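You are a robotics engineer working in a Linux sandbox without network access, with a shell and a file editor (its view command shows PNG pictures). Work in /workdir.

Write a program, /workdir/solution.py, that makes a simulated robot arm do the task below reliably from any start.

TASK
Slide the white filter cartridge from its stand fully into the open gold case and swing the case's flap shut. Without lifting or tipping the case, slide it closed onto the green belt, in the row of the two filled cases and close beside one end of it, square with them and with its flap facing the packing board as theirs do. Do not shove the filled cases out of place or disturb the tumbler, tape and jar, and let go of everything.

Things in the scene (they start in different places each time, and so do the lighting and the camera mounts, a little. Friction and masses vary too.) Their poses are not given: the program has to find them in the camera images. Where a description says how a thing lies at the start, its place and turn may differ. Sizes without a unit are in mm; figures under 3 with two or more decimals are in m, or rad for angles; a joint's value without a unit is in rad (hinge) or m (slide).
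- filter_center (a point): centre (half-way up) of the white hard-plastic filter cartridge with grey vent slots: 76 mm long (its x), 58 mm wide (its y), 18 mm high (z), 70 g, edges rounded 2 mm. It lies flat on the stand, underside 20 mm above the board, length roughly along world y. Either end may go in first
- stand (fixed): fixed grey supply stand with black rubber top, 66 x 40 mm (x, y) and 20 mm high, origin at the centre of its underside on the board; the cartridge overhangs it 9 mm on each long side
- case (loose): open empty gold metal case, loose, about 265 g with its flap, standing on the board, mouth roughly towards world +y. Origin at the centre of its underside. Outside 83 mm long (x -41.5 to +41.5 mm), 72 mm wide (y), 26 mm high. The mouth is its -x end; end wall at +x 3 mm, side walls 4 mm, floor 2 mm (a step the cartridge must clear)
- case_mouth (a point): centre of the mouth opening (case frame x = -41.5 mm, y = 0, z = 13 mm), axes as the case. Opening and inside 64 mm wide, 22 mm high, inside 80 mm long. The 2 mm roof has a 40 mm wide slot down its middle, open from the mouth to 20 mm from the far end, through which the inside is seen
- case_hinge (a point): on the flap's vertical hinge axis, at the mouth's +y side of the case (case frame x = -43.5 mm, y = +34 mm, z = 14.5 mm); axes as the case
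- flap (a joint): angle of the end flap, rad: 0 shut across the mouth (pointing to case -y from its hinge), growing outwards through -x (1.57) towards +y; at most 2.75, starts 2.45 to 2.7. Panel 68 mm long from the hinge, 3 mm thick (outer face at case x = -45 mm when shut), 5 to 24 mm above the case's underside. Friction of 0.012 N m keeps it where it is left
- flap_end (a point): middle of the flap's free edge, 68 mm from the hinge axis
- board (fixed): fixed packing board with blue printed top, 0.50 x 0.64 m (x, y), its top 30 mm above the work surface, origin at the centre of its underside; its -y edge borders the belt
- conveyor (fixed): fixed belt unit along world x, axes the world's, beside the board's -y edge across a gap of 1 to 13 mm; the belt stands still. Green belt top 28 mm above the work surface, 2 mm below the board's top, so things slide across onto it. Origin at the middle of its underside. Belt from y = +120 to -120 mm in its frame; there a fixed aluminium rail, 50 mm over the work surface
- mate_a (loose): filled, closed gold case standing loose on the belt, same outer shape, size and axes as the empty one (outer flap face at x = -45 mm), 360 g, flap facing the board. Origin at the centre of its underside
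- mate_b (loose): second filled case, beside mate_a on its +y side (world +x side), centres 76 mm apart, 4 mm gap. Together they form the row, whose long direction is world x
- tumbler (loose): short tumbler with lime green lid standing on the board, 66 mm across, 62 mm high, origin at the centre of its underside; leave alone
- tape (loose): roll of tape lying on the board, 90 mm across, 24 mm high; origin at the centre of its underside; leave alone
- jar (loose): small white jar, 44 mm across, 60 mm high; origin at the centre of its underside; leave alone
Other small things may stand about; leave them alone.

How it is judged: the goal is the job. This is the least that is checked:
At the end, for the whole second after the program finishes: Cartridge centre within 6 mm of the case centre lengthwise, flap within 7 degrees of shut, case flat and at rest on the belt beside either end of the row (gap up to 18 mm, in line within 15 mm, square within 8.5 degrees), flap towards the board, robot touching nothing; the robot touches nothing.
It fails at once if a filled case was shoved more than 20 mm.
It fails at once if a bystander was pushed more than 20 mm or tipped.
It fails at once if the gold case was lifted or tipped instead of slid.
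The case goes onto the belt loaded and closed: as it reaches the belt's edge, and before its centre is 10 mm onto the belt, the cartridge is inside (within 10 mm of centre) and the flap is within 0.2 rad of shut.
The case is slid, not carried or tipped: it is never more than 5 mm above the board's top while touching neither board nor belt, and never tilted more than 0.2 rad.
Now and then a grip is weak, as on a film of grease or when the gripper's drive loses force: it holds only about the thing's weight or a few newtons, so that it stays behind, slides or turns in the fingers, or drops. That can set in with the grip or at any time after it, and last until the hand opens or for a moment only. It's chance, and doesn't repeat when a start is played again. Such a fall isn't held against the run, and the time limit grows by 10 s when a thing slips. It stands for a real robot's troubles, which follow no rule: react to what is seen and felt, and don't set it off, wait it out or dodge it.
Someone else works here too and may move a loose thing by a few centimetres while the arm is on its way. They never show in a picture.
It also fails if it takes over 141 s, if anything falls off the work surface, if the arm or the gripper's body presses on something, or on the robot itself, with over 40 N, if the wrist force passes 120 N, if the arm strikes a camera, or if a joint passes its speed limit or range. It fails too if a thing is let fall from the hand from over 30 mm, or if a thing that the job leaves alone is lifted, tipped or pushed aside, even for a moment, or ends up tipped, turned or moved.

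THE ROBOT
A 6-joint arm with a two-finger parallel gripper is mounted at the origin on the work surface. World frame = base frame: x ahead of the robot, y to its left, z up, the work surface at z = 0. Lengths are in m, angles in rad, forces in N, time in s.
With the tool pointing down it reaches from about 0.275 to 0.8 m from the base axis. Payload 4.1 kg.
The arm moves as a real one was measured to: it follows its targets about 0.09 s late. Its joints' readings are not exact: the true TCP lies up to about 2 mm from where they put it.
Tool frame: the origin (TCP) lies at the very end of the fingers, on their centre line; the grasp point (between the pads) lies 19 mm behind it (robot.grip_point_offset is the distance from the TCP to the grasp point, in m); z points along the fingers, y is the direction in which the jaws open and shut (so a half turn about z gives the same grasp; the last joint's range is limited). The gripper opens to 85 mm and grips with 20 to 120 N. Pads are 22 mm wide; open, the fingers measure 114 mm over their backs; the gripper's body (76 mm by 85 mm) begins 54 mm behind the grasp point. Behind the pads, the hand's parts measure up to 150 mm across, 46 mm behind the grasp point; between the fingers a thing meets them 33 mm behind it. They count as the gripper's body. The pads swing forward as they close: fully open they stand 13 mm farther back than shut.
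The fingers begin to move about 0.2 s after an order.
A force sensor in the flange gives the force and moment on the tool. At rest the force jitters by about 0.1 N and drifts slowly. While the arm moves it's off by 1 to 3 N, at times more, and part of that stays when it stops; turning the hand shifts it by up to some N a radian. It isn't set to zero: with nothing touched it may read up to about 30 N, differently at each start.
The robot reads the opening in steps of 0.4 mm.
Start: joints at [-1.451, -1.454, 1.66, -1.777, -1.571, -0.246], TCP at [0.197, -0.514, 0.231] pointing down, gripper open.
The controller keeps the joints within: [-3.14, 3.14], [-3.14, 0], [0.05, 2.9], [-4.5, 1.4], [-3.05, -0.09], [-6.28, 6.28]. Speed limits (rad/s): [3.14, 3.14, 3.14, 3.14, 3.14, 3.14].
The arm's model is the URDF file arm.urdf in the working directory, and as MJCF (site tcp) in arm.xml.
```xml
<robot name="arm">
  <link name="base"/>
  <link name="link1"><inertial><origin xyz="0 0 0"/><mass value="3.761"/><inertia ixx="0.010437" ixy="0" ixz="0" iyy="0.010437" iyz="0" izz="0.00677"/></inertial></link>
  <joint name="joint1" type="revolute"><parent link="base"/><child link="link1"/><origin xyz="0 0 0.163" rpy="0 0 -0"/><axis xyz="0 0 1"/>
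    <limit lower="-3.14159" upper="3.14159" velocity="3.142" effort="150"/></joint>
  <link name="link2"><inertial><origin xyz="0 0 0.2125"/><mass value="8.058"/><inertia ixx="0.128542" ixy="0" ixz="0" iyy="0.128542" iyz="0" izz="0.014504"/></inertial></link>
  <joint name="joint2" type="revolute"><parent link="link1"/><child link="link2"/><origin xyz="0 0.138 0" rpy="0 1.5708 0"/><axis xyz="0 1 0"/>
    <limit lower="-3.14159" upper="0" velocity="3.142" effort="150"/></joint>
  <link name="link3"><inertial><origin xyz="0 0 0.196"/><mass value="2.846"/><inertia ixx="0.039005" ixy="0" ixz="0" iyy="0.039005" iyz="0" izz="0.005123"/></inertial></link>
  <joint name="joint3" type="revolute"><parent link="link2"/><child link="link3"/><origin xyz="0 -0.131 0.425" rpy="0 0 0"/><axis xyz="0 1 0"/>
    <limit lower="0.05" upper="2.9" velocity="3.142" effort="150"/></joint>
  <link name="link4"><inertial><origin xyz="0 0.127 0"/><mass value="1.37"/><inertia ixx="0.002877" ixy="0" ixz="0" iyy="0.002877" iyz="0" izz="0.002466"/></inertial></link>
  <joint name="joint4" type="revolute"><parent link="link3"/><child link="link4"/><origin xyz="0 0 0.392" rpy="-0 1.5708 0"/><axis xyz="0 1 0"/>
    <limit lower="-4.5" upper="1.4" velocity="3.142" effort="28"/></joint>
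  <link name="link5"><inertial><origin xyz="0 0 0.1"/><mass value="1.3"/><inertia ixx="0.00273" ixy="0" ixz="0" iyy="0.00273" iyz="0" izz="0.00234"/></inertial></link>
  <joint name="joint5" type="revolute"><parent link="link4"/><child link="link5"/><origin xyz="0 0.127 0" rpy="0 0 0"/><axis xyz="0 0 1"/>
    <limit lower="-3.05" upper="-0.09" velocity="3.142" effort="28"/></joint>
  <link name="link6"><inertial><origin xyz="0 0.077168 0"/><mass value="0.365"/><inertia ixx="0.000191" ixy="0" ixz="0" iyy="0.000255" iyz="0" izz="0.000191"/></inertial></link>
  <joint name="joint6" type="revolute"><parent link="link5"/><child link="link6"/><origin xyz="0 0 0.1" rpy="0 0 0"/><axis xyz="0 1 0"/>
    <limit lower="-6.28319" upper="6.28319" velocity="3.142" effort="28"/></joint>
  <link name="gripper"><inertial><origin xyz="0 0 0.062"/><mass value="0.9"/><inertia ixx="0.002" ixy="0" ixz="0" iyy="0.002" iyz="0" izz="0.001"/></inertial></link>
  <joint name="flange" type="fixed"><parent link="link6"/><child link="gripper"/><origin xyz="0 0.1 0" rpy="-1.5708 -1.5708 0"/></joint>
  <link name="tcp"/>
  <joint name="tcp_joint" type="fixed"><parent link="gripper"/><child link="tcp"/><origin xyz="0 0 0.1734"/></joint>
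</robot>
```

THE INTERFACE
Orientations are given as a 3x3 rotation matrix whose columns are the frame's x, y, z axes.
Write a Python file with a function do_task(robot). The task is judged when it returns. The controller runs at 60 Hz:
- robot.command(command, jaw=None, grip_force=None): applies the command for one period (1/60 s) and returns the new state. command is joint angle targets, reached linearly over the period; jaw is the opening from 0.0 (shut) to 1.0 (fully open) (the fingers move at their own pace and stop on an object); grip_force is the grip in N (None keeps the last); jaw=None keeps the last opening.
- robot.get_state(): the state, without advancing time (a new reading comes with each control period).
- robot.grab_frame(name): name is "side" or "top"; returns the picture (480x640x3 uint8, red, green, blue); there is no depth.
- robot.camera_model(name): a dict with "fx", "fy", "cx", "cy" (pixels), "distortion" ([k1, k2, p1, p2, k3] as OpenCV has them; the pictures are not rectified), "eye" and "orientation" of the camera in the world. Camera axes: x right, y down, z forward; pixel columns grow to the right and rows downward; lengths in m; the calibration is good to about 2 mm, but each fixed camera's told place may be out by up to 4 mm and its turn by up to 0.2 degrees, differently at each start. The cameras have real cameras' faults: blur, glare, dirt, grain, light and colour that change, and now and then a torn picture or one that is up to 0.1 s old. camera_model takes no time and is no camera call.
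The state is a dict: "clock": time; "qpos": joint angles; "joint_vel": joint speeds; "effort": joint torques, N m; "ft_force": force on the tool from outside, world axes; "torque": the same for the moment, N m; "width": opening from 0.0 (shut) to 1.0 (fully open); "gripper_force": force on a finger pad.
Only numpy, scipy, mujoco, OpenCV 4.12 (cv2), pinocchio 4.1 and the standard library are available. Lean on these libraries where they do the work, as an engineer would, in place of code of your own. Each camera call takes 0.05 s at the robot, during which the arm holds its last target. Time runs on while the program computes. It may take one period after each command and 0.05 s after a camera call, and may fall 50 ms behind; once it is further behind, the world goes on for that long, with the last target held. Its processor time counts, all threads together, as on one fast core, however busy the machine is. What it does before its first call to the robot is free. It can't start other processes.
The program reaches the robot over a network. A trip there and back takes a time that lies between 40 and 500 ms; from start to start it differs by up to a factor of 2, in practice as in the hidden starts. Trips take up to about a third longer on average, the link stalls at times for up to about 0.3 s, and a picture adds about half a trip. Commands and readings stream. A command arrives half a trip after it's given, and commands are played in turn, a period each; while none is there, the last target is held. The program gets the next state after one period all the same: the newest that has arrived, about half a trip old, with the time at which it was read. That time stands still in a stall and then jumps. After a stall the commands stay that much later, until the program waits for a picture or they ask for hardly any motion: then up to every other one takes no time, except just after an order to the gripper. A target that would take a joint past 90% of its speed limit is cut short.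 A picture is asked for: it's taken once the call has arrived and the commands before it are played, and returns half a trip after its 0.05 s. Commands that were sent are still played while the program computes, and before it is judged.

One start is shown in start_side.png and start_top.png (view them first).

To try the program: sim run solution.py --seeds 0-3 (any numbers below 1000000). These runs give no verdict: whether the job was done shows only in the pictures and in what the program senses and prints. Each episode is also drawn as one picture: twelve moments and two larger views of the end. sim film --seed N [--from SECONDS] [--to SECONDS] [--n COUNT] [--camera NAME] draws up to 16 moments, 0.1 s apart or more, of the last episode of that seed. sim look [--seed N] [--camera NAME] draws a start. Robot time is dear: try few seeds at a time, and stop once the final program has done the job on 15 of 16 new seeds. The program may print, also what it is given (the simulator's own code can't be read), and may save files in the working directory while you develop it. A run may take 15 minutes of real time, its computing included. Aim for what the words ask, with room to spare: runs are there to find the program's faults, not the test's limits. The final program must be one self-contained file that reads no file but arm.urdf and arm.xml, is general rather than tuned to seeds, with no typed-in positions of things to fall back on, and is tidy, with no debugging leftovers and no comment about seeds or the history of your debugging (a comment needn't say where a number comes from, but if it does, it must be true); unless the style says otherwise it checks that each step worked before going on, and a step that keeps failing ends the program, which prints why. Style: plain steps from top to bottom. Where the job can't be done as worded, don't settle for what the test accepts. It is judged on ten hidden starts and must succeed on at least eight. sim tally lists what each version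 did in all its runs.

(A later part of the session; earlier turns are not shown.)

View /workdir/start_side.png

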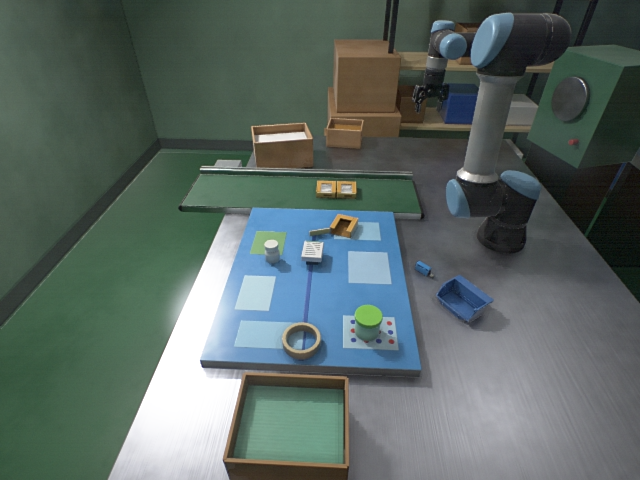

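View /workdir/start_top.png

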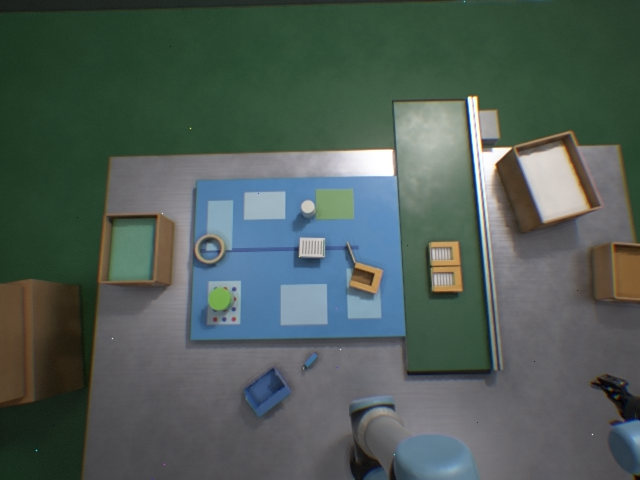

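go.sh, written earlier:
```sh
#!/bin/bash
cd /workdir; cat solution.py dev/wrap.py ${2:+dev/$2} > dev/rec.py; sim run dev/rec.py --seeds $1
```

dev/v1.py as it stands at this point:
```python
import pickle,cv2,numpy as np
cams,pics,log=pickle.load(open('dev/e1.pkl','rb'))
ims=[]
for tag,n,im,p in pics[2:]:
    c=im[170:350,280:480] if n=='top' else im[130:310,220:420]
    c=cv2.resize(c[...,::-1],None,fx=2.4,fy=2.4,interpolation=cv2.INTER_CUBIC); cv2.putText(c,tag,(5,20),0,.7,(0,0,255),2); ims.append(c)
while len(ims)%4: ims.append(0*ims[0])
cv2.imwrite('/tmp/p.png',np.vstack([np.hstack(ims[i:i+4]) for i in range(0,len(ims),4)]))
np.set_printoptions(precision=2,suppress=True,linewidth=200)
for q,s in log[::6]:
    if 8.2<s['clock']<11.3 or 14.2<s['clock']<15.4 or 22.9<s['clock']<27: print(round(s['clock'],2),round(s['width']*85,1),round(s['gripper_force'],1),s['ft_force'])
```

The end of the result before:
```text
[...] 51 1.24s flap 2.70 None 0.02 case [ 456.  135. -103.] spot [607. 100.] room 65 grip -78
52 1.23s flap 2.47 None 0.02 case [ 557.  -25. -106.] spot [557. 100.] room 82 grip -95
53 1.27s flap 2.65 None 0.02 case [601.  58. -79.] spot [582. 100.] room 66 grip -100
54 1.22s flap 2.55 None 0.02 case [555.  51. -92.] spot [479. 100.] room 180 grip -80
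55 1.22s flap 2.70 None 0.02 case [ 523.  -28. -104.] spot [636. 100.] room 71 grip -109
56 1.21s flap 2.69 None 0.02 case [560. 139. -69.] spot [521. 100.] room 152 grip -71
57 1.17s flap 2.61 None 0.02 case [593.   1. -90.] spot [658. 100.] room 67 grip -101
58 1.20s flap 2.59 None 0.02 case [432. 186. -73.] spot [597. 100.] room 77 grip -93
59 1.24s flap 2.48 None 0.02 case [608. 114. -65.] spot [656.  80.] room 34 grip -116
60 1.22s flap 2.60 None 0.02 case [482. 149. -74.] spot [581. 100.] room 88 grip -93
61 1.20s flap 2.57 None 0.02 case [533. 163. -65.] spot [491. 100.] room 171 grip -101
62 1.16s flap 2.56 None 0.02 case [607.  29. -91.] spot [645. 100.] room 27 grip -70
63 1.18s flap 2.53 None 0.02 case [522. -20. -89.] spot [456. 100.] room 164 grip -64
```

```bash
cd /workdir; dev/go.sh 1; python3 -c "
import cv2
cv2.imwrite('/tmp/z.png',cv2.resize(cv2.imread('dev/look/top_27.png')[150:370,170:500],None,fx=3,fy=3,interpolation=cv2.INTER_CUBIC))"
```

View /tmp/z.png

```text
seed 1: ran (132.27 s, 3.78 s of it while the program computed)
  peaks (forces smoothed over 0.04 s; joint_speed as a share of its limit): {'wrist_N': 11.76, 'joint_speed': 0.57}
  printed:
    [   2.4] case (467.9 42.4 -106.1) flap 2.58 cart (427.9 192.4 -98.2) in None row (642.6 -217.7) (719.1 -217.5) ESE[0.97] FAP[0.96] ASE[0.96, 0.76] CGE[0.9, 0.88, 0.9] COT[0.3]
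    [   2.4]     offset [ 1.6 -2.8]
    [  17.7] case (554.7 8.1 -90.2) flap 2.57 cart (427.9 192.4 -98.1) in None row (642.6 -217.7) (719.1 -217.6) ESE[0.96] FAP[0.96] ASE[0.96, 0.76] COT[0.33] CGE[0.88, 0.9]
    [  17.7]     offset [ 3.5 -2.8]
    [  27.5]     insert_cartridge (0.0 -0.1 0.1) 0.96
    [  28.3]     check_held (-20.1 -0.5 0.4) 0.51
    starting the cartridge: the cartridge has slipped in the fingers
    [  37.2] case (554.7 8.2 -90.2) flap 2.57 cart (554.9 97.9 -90.0) in None row (642.6 -217.8) (719.1 -217.6) ESE[0.97] FAP[0.95] ASE[0.97, 0.76] COT[0.3] CGE[0.9, 0.94]
    [  46.9]     insert_cartridge (0.1 -0.1 0.1) 0.97
    [  47.8]     check_held (-0.7 -0.4 0.2) 0.53
    [  57.1] case (554.6 8.2 -90.2) flap 2.56 cart (557.0 61.7 -90.5) in -53.5 row (642.6 -217.7) (719.1 -217.6) ESE[0.92] FAP[0.95] ASE[0.96, 0.76] COT[0.93]
    [  72.0] case (554.4 4.9 -90.5) flap 2.56 cart (555.7 4.8 -89.7) in 0.1 row (642.6 -217.8) (719.1 -217.7) ASE[0.96, 0.96, 0.76] FAP[0.96] COT[0.81]
    [  72.0]     offset [ 3.4 -6.5]
    [  87.9] case (554.3 4.2 -90.5) flap 0.01 cart (555.1 3.5 -89.1) in 0.7 row (642.6 -217.7) (719.1 -217.6) ASE[0.97, 0.96, 0.76] FAP[0.64] COT[0.86]
    [ 103.1] case (554.4 -121.5 -90.5) flap -0.03 cart (555.7 -121.6 -89.9) in 0.1 row (642.6 -217.7) (719.1 -217.6) ASE[0.97, 0.96, 0.76] FAP[0.68] COT[0.82]
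    [ 117.5] case (554.0 -217.6 -89.8) flap -0.04 cart (554.0 -217.2 -91.6) in -0.4 row (642.6 -217.8) (719.1 -217.6) ASE[0.97, 0.95, 0.76] FAP[0.57] COT[0.82]
    [ 130.6] case (564.4 -217.7 -90.1) flap -0.06 cart (565.0 -217.4 -90.3) in -0.3 row (643.0 -217.6) (719.1 -217.6) ASE[0.97, 0.76, 0.76] FAP[0.56] COT[0.82]
    Done: the case is loaded, shut and in the row.
    log 3880938
seed 1 drawn, picture: /workdir/pics/film_6_1.png
1 run
```

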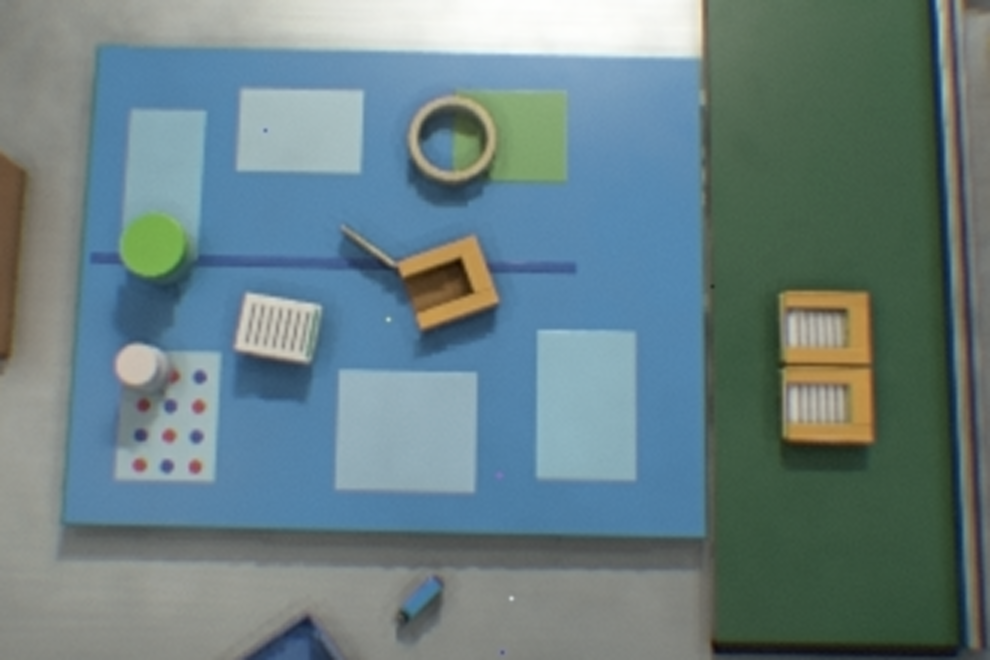

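View /workdir/pics/film_6_1.png

```bash
cd /workdir; cat > dev/pv.py <<'E'
import pickle,cv2,numpy as np,sys
L=pickle.load(open(f'dev/logs/{sys.argv[1]}.pkl','rb')); t0,t1=map(float,sys.argv[2:4]) if len(sys.argv)>3 else (0,999)
ims=[]
for t,n,who,im in L['pics']:
    if not t0<=t<=t1 or (len(sys.argv)>4 and n!=sys.argv[4]): continue
    c=im[170:350,200:480] if n=='top' else im[160:340,190:470]
    c=cv2.resize(c[...,::-1],None,fx=2.2,fy=2.2,interpolation=cv2.INTER_CUBIC); cv2.putText(c,f'{t:.1f} {who}',(5,20),0,.7,(0,0,255),2); ims.append(c)
while len(ims)%3: ims.append(0*ims[0])
cv2.imwrite('/tmp/p.png',np.vstack([np.hstack(ims[i:i+3]) for i in range(0,len(ims),3)]))
E
python3 dev/pv.py 3880938 20 60
cat > dev/tr.py <<'E'
import pickle,numpy as np,sys,mujoco
L=pickle.load(open(f'dev/logs/{sys.argv[1]}.pkl','rb')); t0,t1=map(float,sys.argv[2:4]); k=int(sys.argv[4]) if len(sys.argv)>4 else 15
m=mujoco.MjModel.from_xml_path('arm.xml');d=mujoco.MjData(m)
def fk(q): d.qpos[:]=q; mujoco.mj_kinematics(m,d); return d.site_xpos[0]*1e3-[0,0,30]
np.set_printoptions(precision=1,suppress=True,linewidth=200)
for q,j,s in L['states'][::k]:
    if t0<=s['clock']<=t1: print('%.2f'%s['clock'],fk(q),fk(s['qpos']),'w%.1f g%.1f'%(s['width']*85,s['gripper_force']),s['ft_force'])
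E
python3 dev/tr.py 3880938 57 72 12;python3 dev/tr.py 3880938 24 30 12
```

View /tmp/p.png

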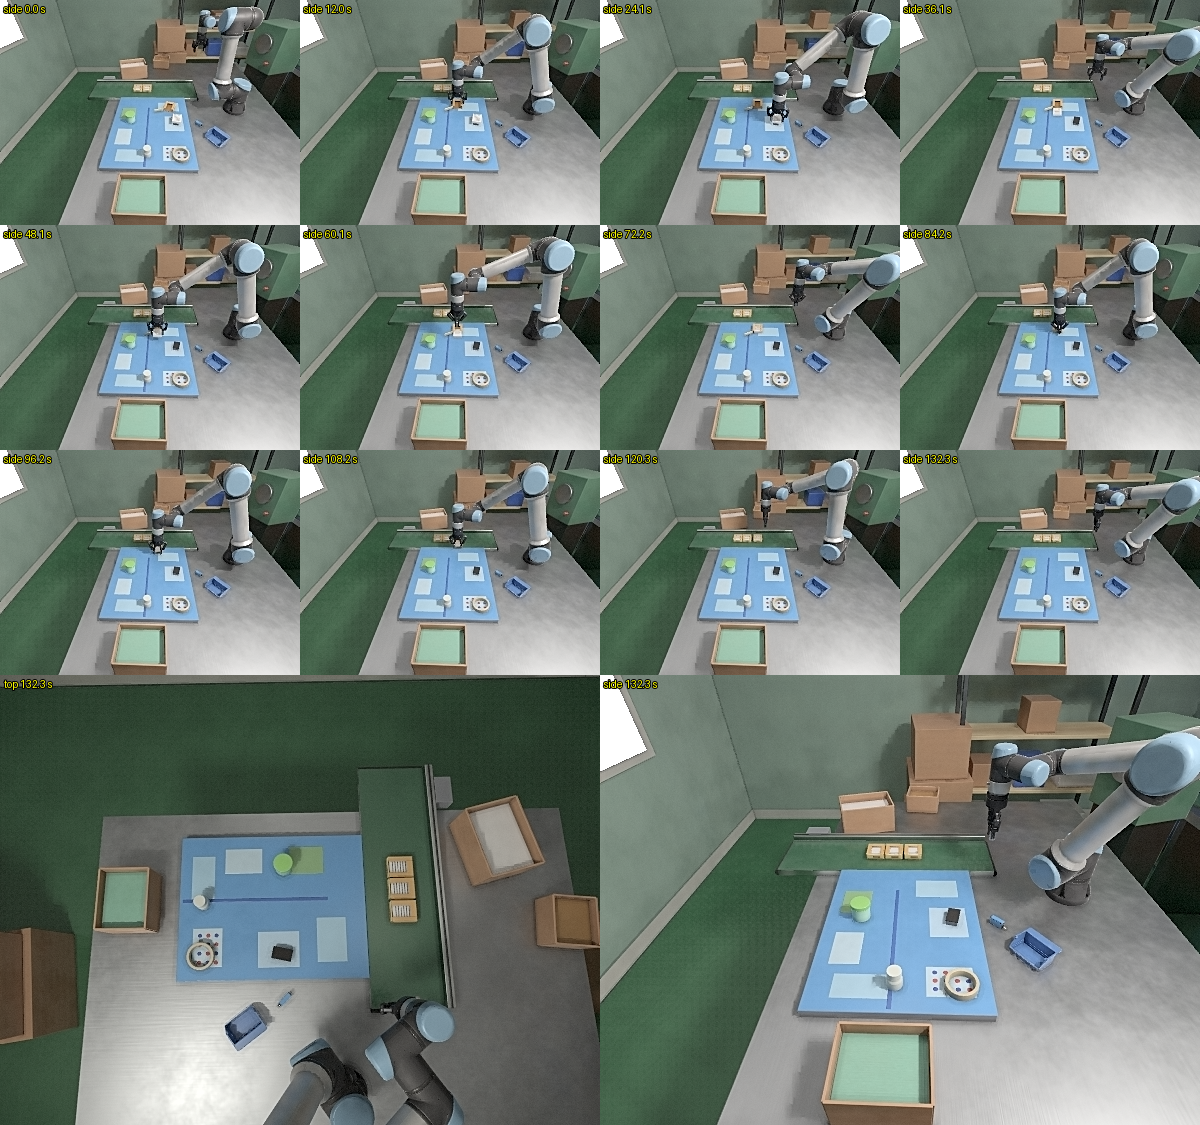

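```text
57.27 [ 277.9 -138.9  120. ] [ 273.5 -142.8  120. ] w66.2 g0.0 [-0.4 -5.  -2. ]
57.48 [ 320.  -100.2  120. ] [ 273.4 -142.8  120. ] w66.2 g0.0 [-0.5 -4.9 -2.1]
57.69 [384.7 -40.9 120. ] [ 273.5 -142.8  120. ] w66.2 g0.0 [-0.  -4.8 -2.1]
57.85 [449.8  18.8 120. ] [ 275.2 -141.3  120. ] w55.3 g0.0 [-1.2 -6.  -1.5]
58.06 [514.5  78.1 120. ] [ 307.5 -112.3  120.2] w24.1 g0.0 [-3.3 -7.1 -0.6]
58.26 [556.6 116.8 120. ] [369.8 -55.4 120.4] w0.0 g0.0 [-2.4 -4.6 -2.7]
58.51 [561.  120.9 120. ] [451.2  19.4 120.4] w0.0 g0.0 [-1.8 -6.5 -2.1]
58.70 [561.  120.9 120. ] [512.9  76.1 120.3] w0.0 g0.0 [ 1.3 -6.6 -1.7]
59.65 [561.  120.9 119.5] [561.  120.9 120. ] w0.0 g0.0 [-1.1 -6.1 -2.2]
59.83 [561.  120.9  88.4] [561.  120.9 120. ] w0.0 g0.0 [-1.1 -6.1 -2.2]
60.07 [561.  120.9  48.6] [561.  120.8 120. ] w0.0 g0.0 [-1.2 -6.1 -2.4]
60.25 [561.  120.9  27. ] [561.4 120.9 115.4] w0.0 g0.0 [-0.8 -5.6  1.2]
60.46 [561.  120.9  26.5] [561.2 120.9  77.8] w0.0 g0.0 [-0.8 -7.  -2.5]
60.58 [561.  120.9  25.6] [561.2 120.9  58.8] w0.0 g0.0 [-0.9 -5.6 -1.6]
60.87 [561.  120.9  24.7] [560.8 120.8  26.9] w0.0 g0.0 [-0.6 -5.4 -2.1]
61.02 [561.  120.9  23.8] [561.  120.9  26.4] w0.0 g0.0 [-0.6 -5.2 -1.6]
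61.24 [561.  120.9  22.9] [561.  120.9  25.7] w0.0 g0.0 [-0.9 -5.3 -1.9]
61.44 [561.  120.9  22. ] [561.  120.9  24.8] w0.0 g0.0 [-0.8 -6.2 -1.7]
61.65 [561.  120.9  21.1] [561.  120.9  23.9] w0.0 g0.0 [-1.  -5.3 -1. ]
61.86 [561.  120.9  20.3] [561.  120.9  23. ] w0.0 g0.0 [-0.5 -5.6 -0.6]
62.03 [561.  120.9  19.4] [561.1 120.9  22.2] w0.0 g0.0 [-0.3 -5.8 -1.1]
62.26 [561.  120.9  18.5] [561.  120.9  21.2] w0.0 g0.0 [-0.2 -5.4 -1.1]
62.45 [561.  120.9  17.6] [561.  120.9  20.4] w0.0 g0.0 [-0.3 -5.4 -1.8]
62.64 [561.  120.9  17.5] [561.  120.9  19.6] w0.0 g0.0 [-0.4 -5.6 -1.7]
62.83 [561.  120.9  17.5] [561.  120.9  18.7] w0.0 g0.0 [ 0.2 -6.1 -2. ]
63.05 [561.  120.9  17.5] [561.  120.9  17.7] w0.0 g0.0 [ 0.4 -6.  -2.2]
63.24 [561.  120.9  14.7] [561.  120.9  17.5] w0.0 g0.0 [ 0.3 -5.8 -2.2]
63.44 [561.  120.9   7. ] [561.  120.9  17.5] w0.0 g0.0 [ 0.3 -5.9 -2.1]
63.64 [560.9 117.6   7. ] [561.  120.9  17.5] w0.0 g0.0 [ 0.1 -6.  -2.2]
63.86 [560.6 110.7   7. ] [561.  120.9  13.8] w0.0 g0.0 [ 0.3 -5.  -0.9]
64.02 [560.4 103.7   7. ] [561.  120.9   8. ] w0.0 g0.0 [ 0.2 -5.3 -2.5]
64.22 [560.1  96.7   7. ] [560.9 117.8   7. ] w0.0 g0.0 [-0.9 -6.1 -1.5]
64.36 [559.9  89.7   7. ] [560.7 113.2   7. ] w0.0 g0.0 [-1.  -4.6 -1.1]
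64.66 [559.6  82.7   7. ] [560.3 102.7   7. ] w0.0 g0.2 [ 0.7 -4.  -2.3]
64.85 [559.3  75.7   7. ] [560.1  96.    7. ] w0.0 g0.2 [-0.9 -4.1 -0.5]
65.03 [559.1  68.7   7. ] [559.9  89.9   7. ] w0.0 g0.3 [-0.5 -4.8 -1.2]
65.25 [558.8  61.7   7. ] [559.6  82.    7. ] w0.0 g0.2 [-0.6 -4.5 -1.8]
65.45 [558.5  54.7   7. ] [559.3  75.    7. ] w0.0 g0.2 [-0.5 -4.3 -1.8]
65.62 [558.3  47.8   7. ] [559.1  68.9   7. ] w0.0 g0.2 [-0.1 -4.2 -1. ]
65.76 [558.2  46.9   7. ] [558.9  64.3   7. ] w0.0 g0.2 [-0.6 -4.7 -1.5]
66.07 [558.2  46.9   7. ] [558.5  53.5   7. ] w0.0 g0.2 [-0.7 -5.1 -1.3]
66.26 [558.2  46.9   7. ] [558.3  47.6   7. ] w0.0 g0.8 [-0.2 -4.1 -1.9]
66.46 [558.2  46.9   7. ] [558.2  47.    7. ] w0.0 g0.8 [-0.7 -3.6 -1.6]
66.65 [558.2  46.9   7. ] [558.2  47.    7. ] w0.0 g0.7 [-0.7 -3.6 -1.6]
66.83 [558.2  46.9   7. ] [558.2  47.    7. ] w0.0 g0.7 [-0.6 -3.7 -1.6]
67.02 [558.2  46.9   7. ] [558.2  47.    7. ] w0.0 g0.7 [-0.6 -4.  -1.8]
67.23 [558.2  46.9   7. ] [558.2  47.    7. ] w0.0 g0.7 [-0.5 -3.6 -1.5]
67.43 [558.2  46.9   7. ] [558.2  47.    7. ] w0.0 g0.7 [-0.7 -3.7 -1.6]
67.62 [558.2  46.9   7. ] [558.2  47.    7. ] w0.0 g0.7 [-0.7 -3.8 -1.6]
67.83 [558.2  48.9   7. ] [558.2  47.    7. ] w0.0 g0.7 [-0.9 -3.8 -1.6]
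68.05 [558.3  61.7   7. ] [558.2  47.    7. ] w0.0 g0.7 [-0.6 -3.8 -1.6]
68.27 [558.3  61.9  12. ] [558.2  47.    7. ] w0.0 g0.7 [-0.8 -3.5 -1.7]
68.46 [558.3  61.9  61. ] [558.3  49.2   7. ] w0.0 g0.0 [ 0.1 -6.2 -2.3]
68.66 [558.3  61.9 112.7] [558.3  61.    7. ] w0.0 g0.0 [-1.  -4.9 -1.4]
68.87 [558.3  61.9 120. ] [557.8  61.9  18.6] w0.0 g0.0 [-1.8 -5.5 -3.8]
69.06 [546.7  53.5 120. ] [558.4  61.8  69.4] w0.0 g0.0 [-0.1 -5.6 -3.9]
69.26 [488.6  11.7 120. ] [558.6  61.8 111.1] w0.0 g0.0 [-0.1 -5.8 -1.1]
69.42 [415.9 -40.5 120. ] [558.3  61.7 120.1] w0.0 g0.0 [-0.9 -5.8 -1.8]
69.63 [343.2 -92.8 120. ] [543.3  51.  119.9] w0.0 g0.0 [ 2.  -4.3 -2.1]
69.83 [ 285.  -134.6  120. ] [484.    8.  120.2] w0.0 g0.0 [-0.5 -3.3 -3.9]
70.04 [ 273.5 -142.8  120. ] [408.4 -46.5 120.4] w0.0 g0.0 [ 0.  -5.1 -1.6]
24.03 [433.9 207.4  26. ] [434.1 207.4  19.2] w56.8 g42.6 [-1.7 -5.6  2.7]
24.20 [433.9 207.4  33. ] [434.1 207.4  19.2] w56.8 g42.6 [-1.9 -5.5  2.8]
24.32 [453.8 192.3  33. ] [434.1 207.4  19.2] w56.8 g42.6 [-1.9 -5.2  2.9]
24.63 [485.7 168.2  33. ] [433.9 207.4  29.2] w56.8 g42.6 [-0.9 -5.6 -3.5]
24.78 [517.5 144.   33. ] [434.2 207.2  33. ] w56.8 g42.6 [-1.2 -5.  -3.3]
25.01 [549.2 119.9  33. ] [453.2 192.9  33. ] w56.8 g42.6 [-0.3 -5.9 -3. ]
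25.18 [558.6 112.7  33. ] [479.6 172.8  33. ] w56.8 g42.6 [-0.  -5.1 -2.1]
25.43 [558.5 112.7  34.1] [515.9 145.2  32.9] w56.8 g42.6 [-2.3 -4.6 -2.3]
25.57 [558.5 112.6  38.1] [538.  128.5  33. ] w56.8 g42.6 [-0.8 -4.7 -2.3]
25.83 [558.6 112.7  40. ] [558.4 112.6  32.8] w56.8 g42.6 [-0.7 -5.5 -2.3]
26.02 [558.6 112.7  40. ] [558.3 111.6  34.2] w56.8 g42.6 [-0.1 -6.1 -2.3]
26.98 [558.6 112.7  39. ] [558.5 112.7  39.9] w56.8 g42.6 [-0.5 -3.6 -1.2]
27.14 [558.5 112.7  35.1] [558.6 112.7  39.9] w56.8 g42.6 [-0.5 -3.6 -1.5]
27.39 [558.6 112.7  33. ] [558.5 112.7  39.9] w56.8 g42.6 [-0.6 -3.1 -1.6]
27.54 [558.6 112.7  33. ] [558.1 113.2  38.3] w56.8 g42.6 [ 0.9 -1.7 -1.2]
28.52 [558.6 112.7  31.9] [558.5 112.7  32.9] w56.8 g42.6 [ 0.3 -5.4 -2.9]
28.70 [558.6 112.7  29.5] [558.5 112.7  32.9] w56.8 g42.6 [ 0.4 -5.7 -3.1]
28.82 [558.6 112.7  27.1] [558.5 112.7  32.9] w56.8 g42.6 [ 0.4 -5.6 -2.9]
29.12 [558.6 112.7  24.8] [558.6 112.7  32.1] w56.8 g42.6 [ 0.5 -4.5 -2.8]
29.30 [558.6 112.7  22.4] [558.6 112.7  30.1] w56.8 g42.6 [-1.1 -5.1 -2.6]
29.52 [558.6 112.7  20. ] [558.6 112.7  27.5] w56.8 g42.6 [-0.2 -5.2 -2. ]
29.70 [558.6 112.7  17.6] [558.6 112.7  25.3] w56.8 g42.6 [-0.2 -5.5 -2.6]
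29.88 [558.6 112.7  15.2] [558.6 112.7  23.2] w56.8 g42.6 [-0.4 -5.5 -2.7]
```

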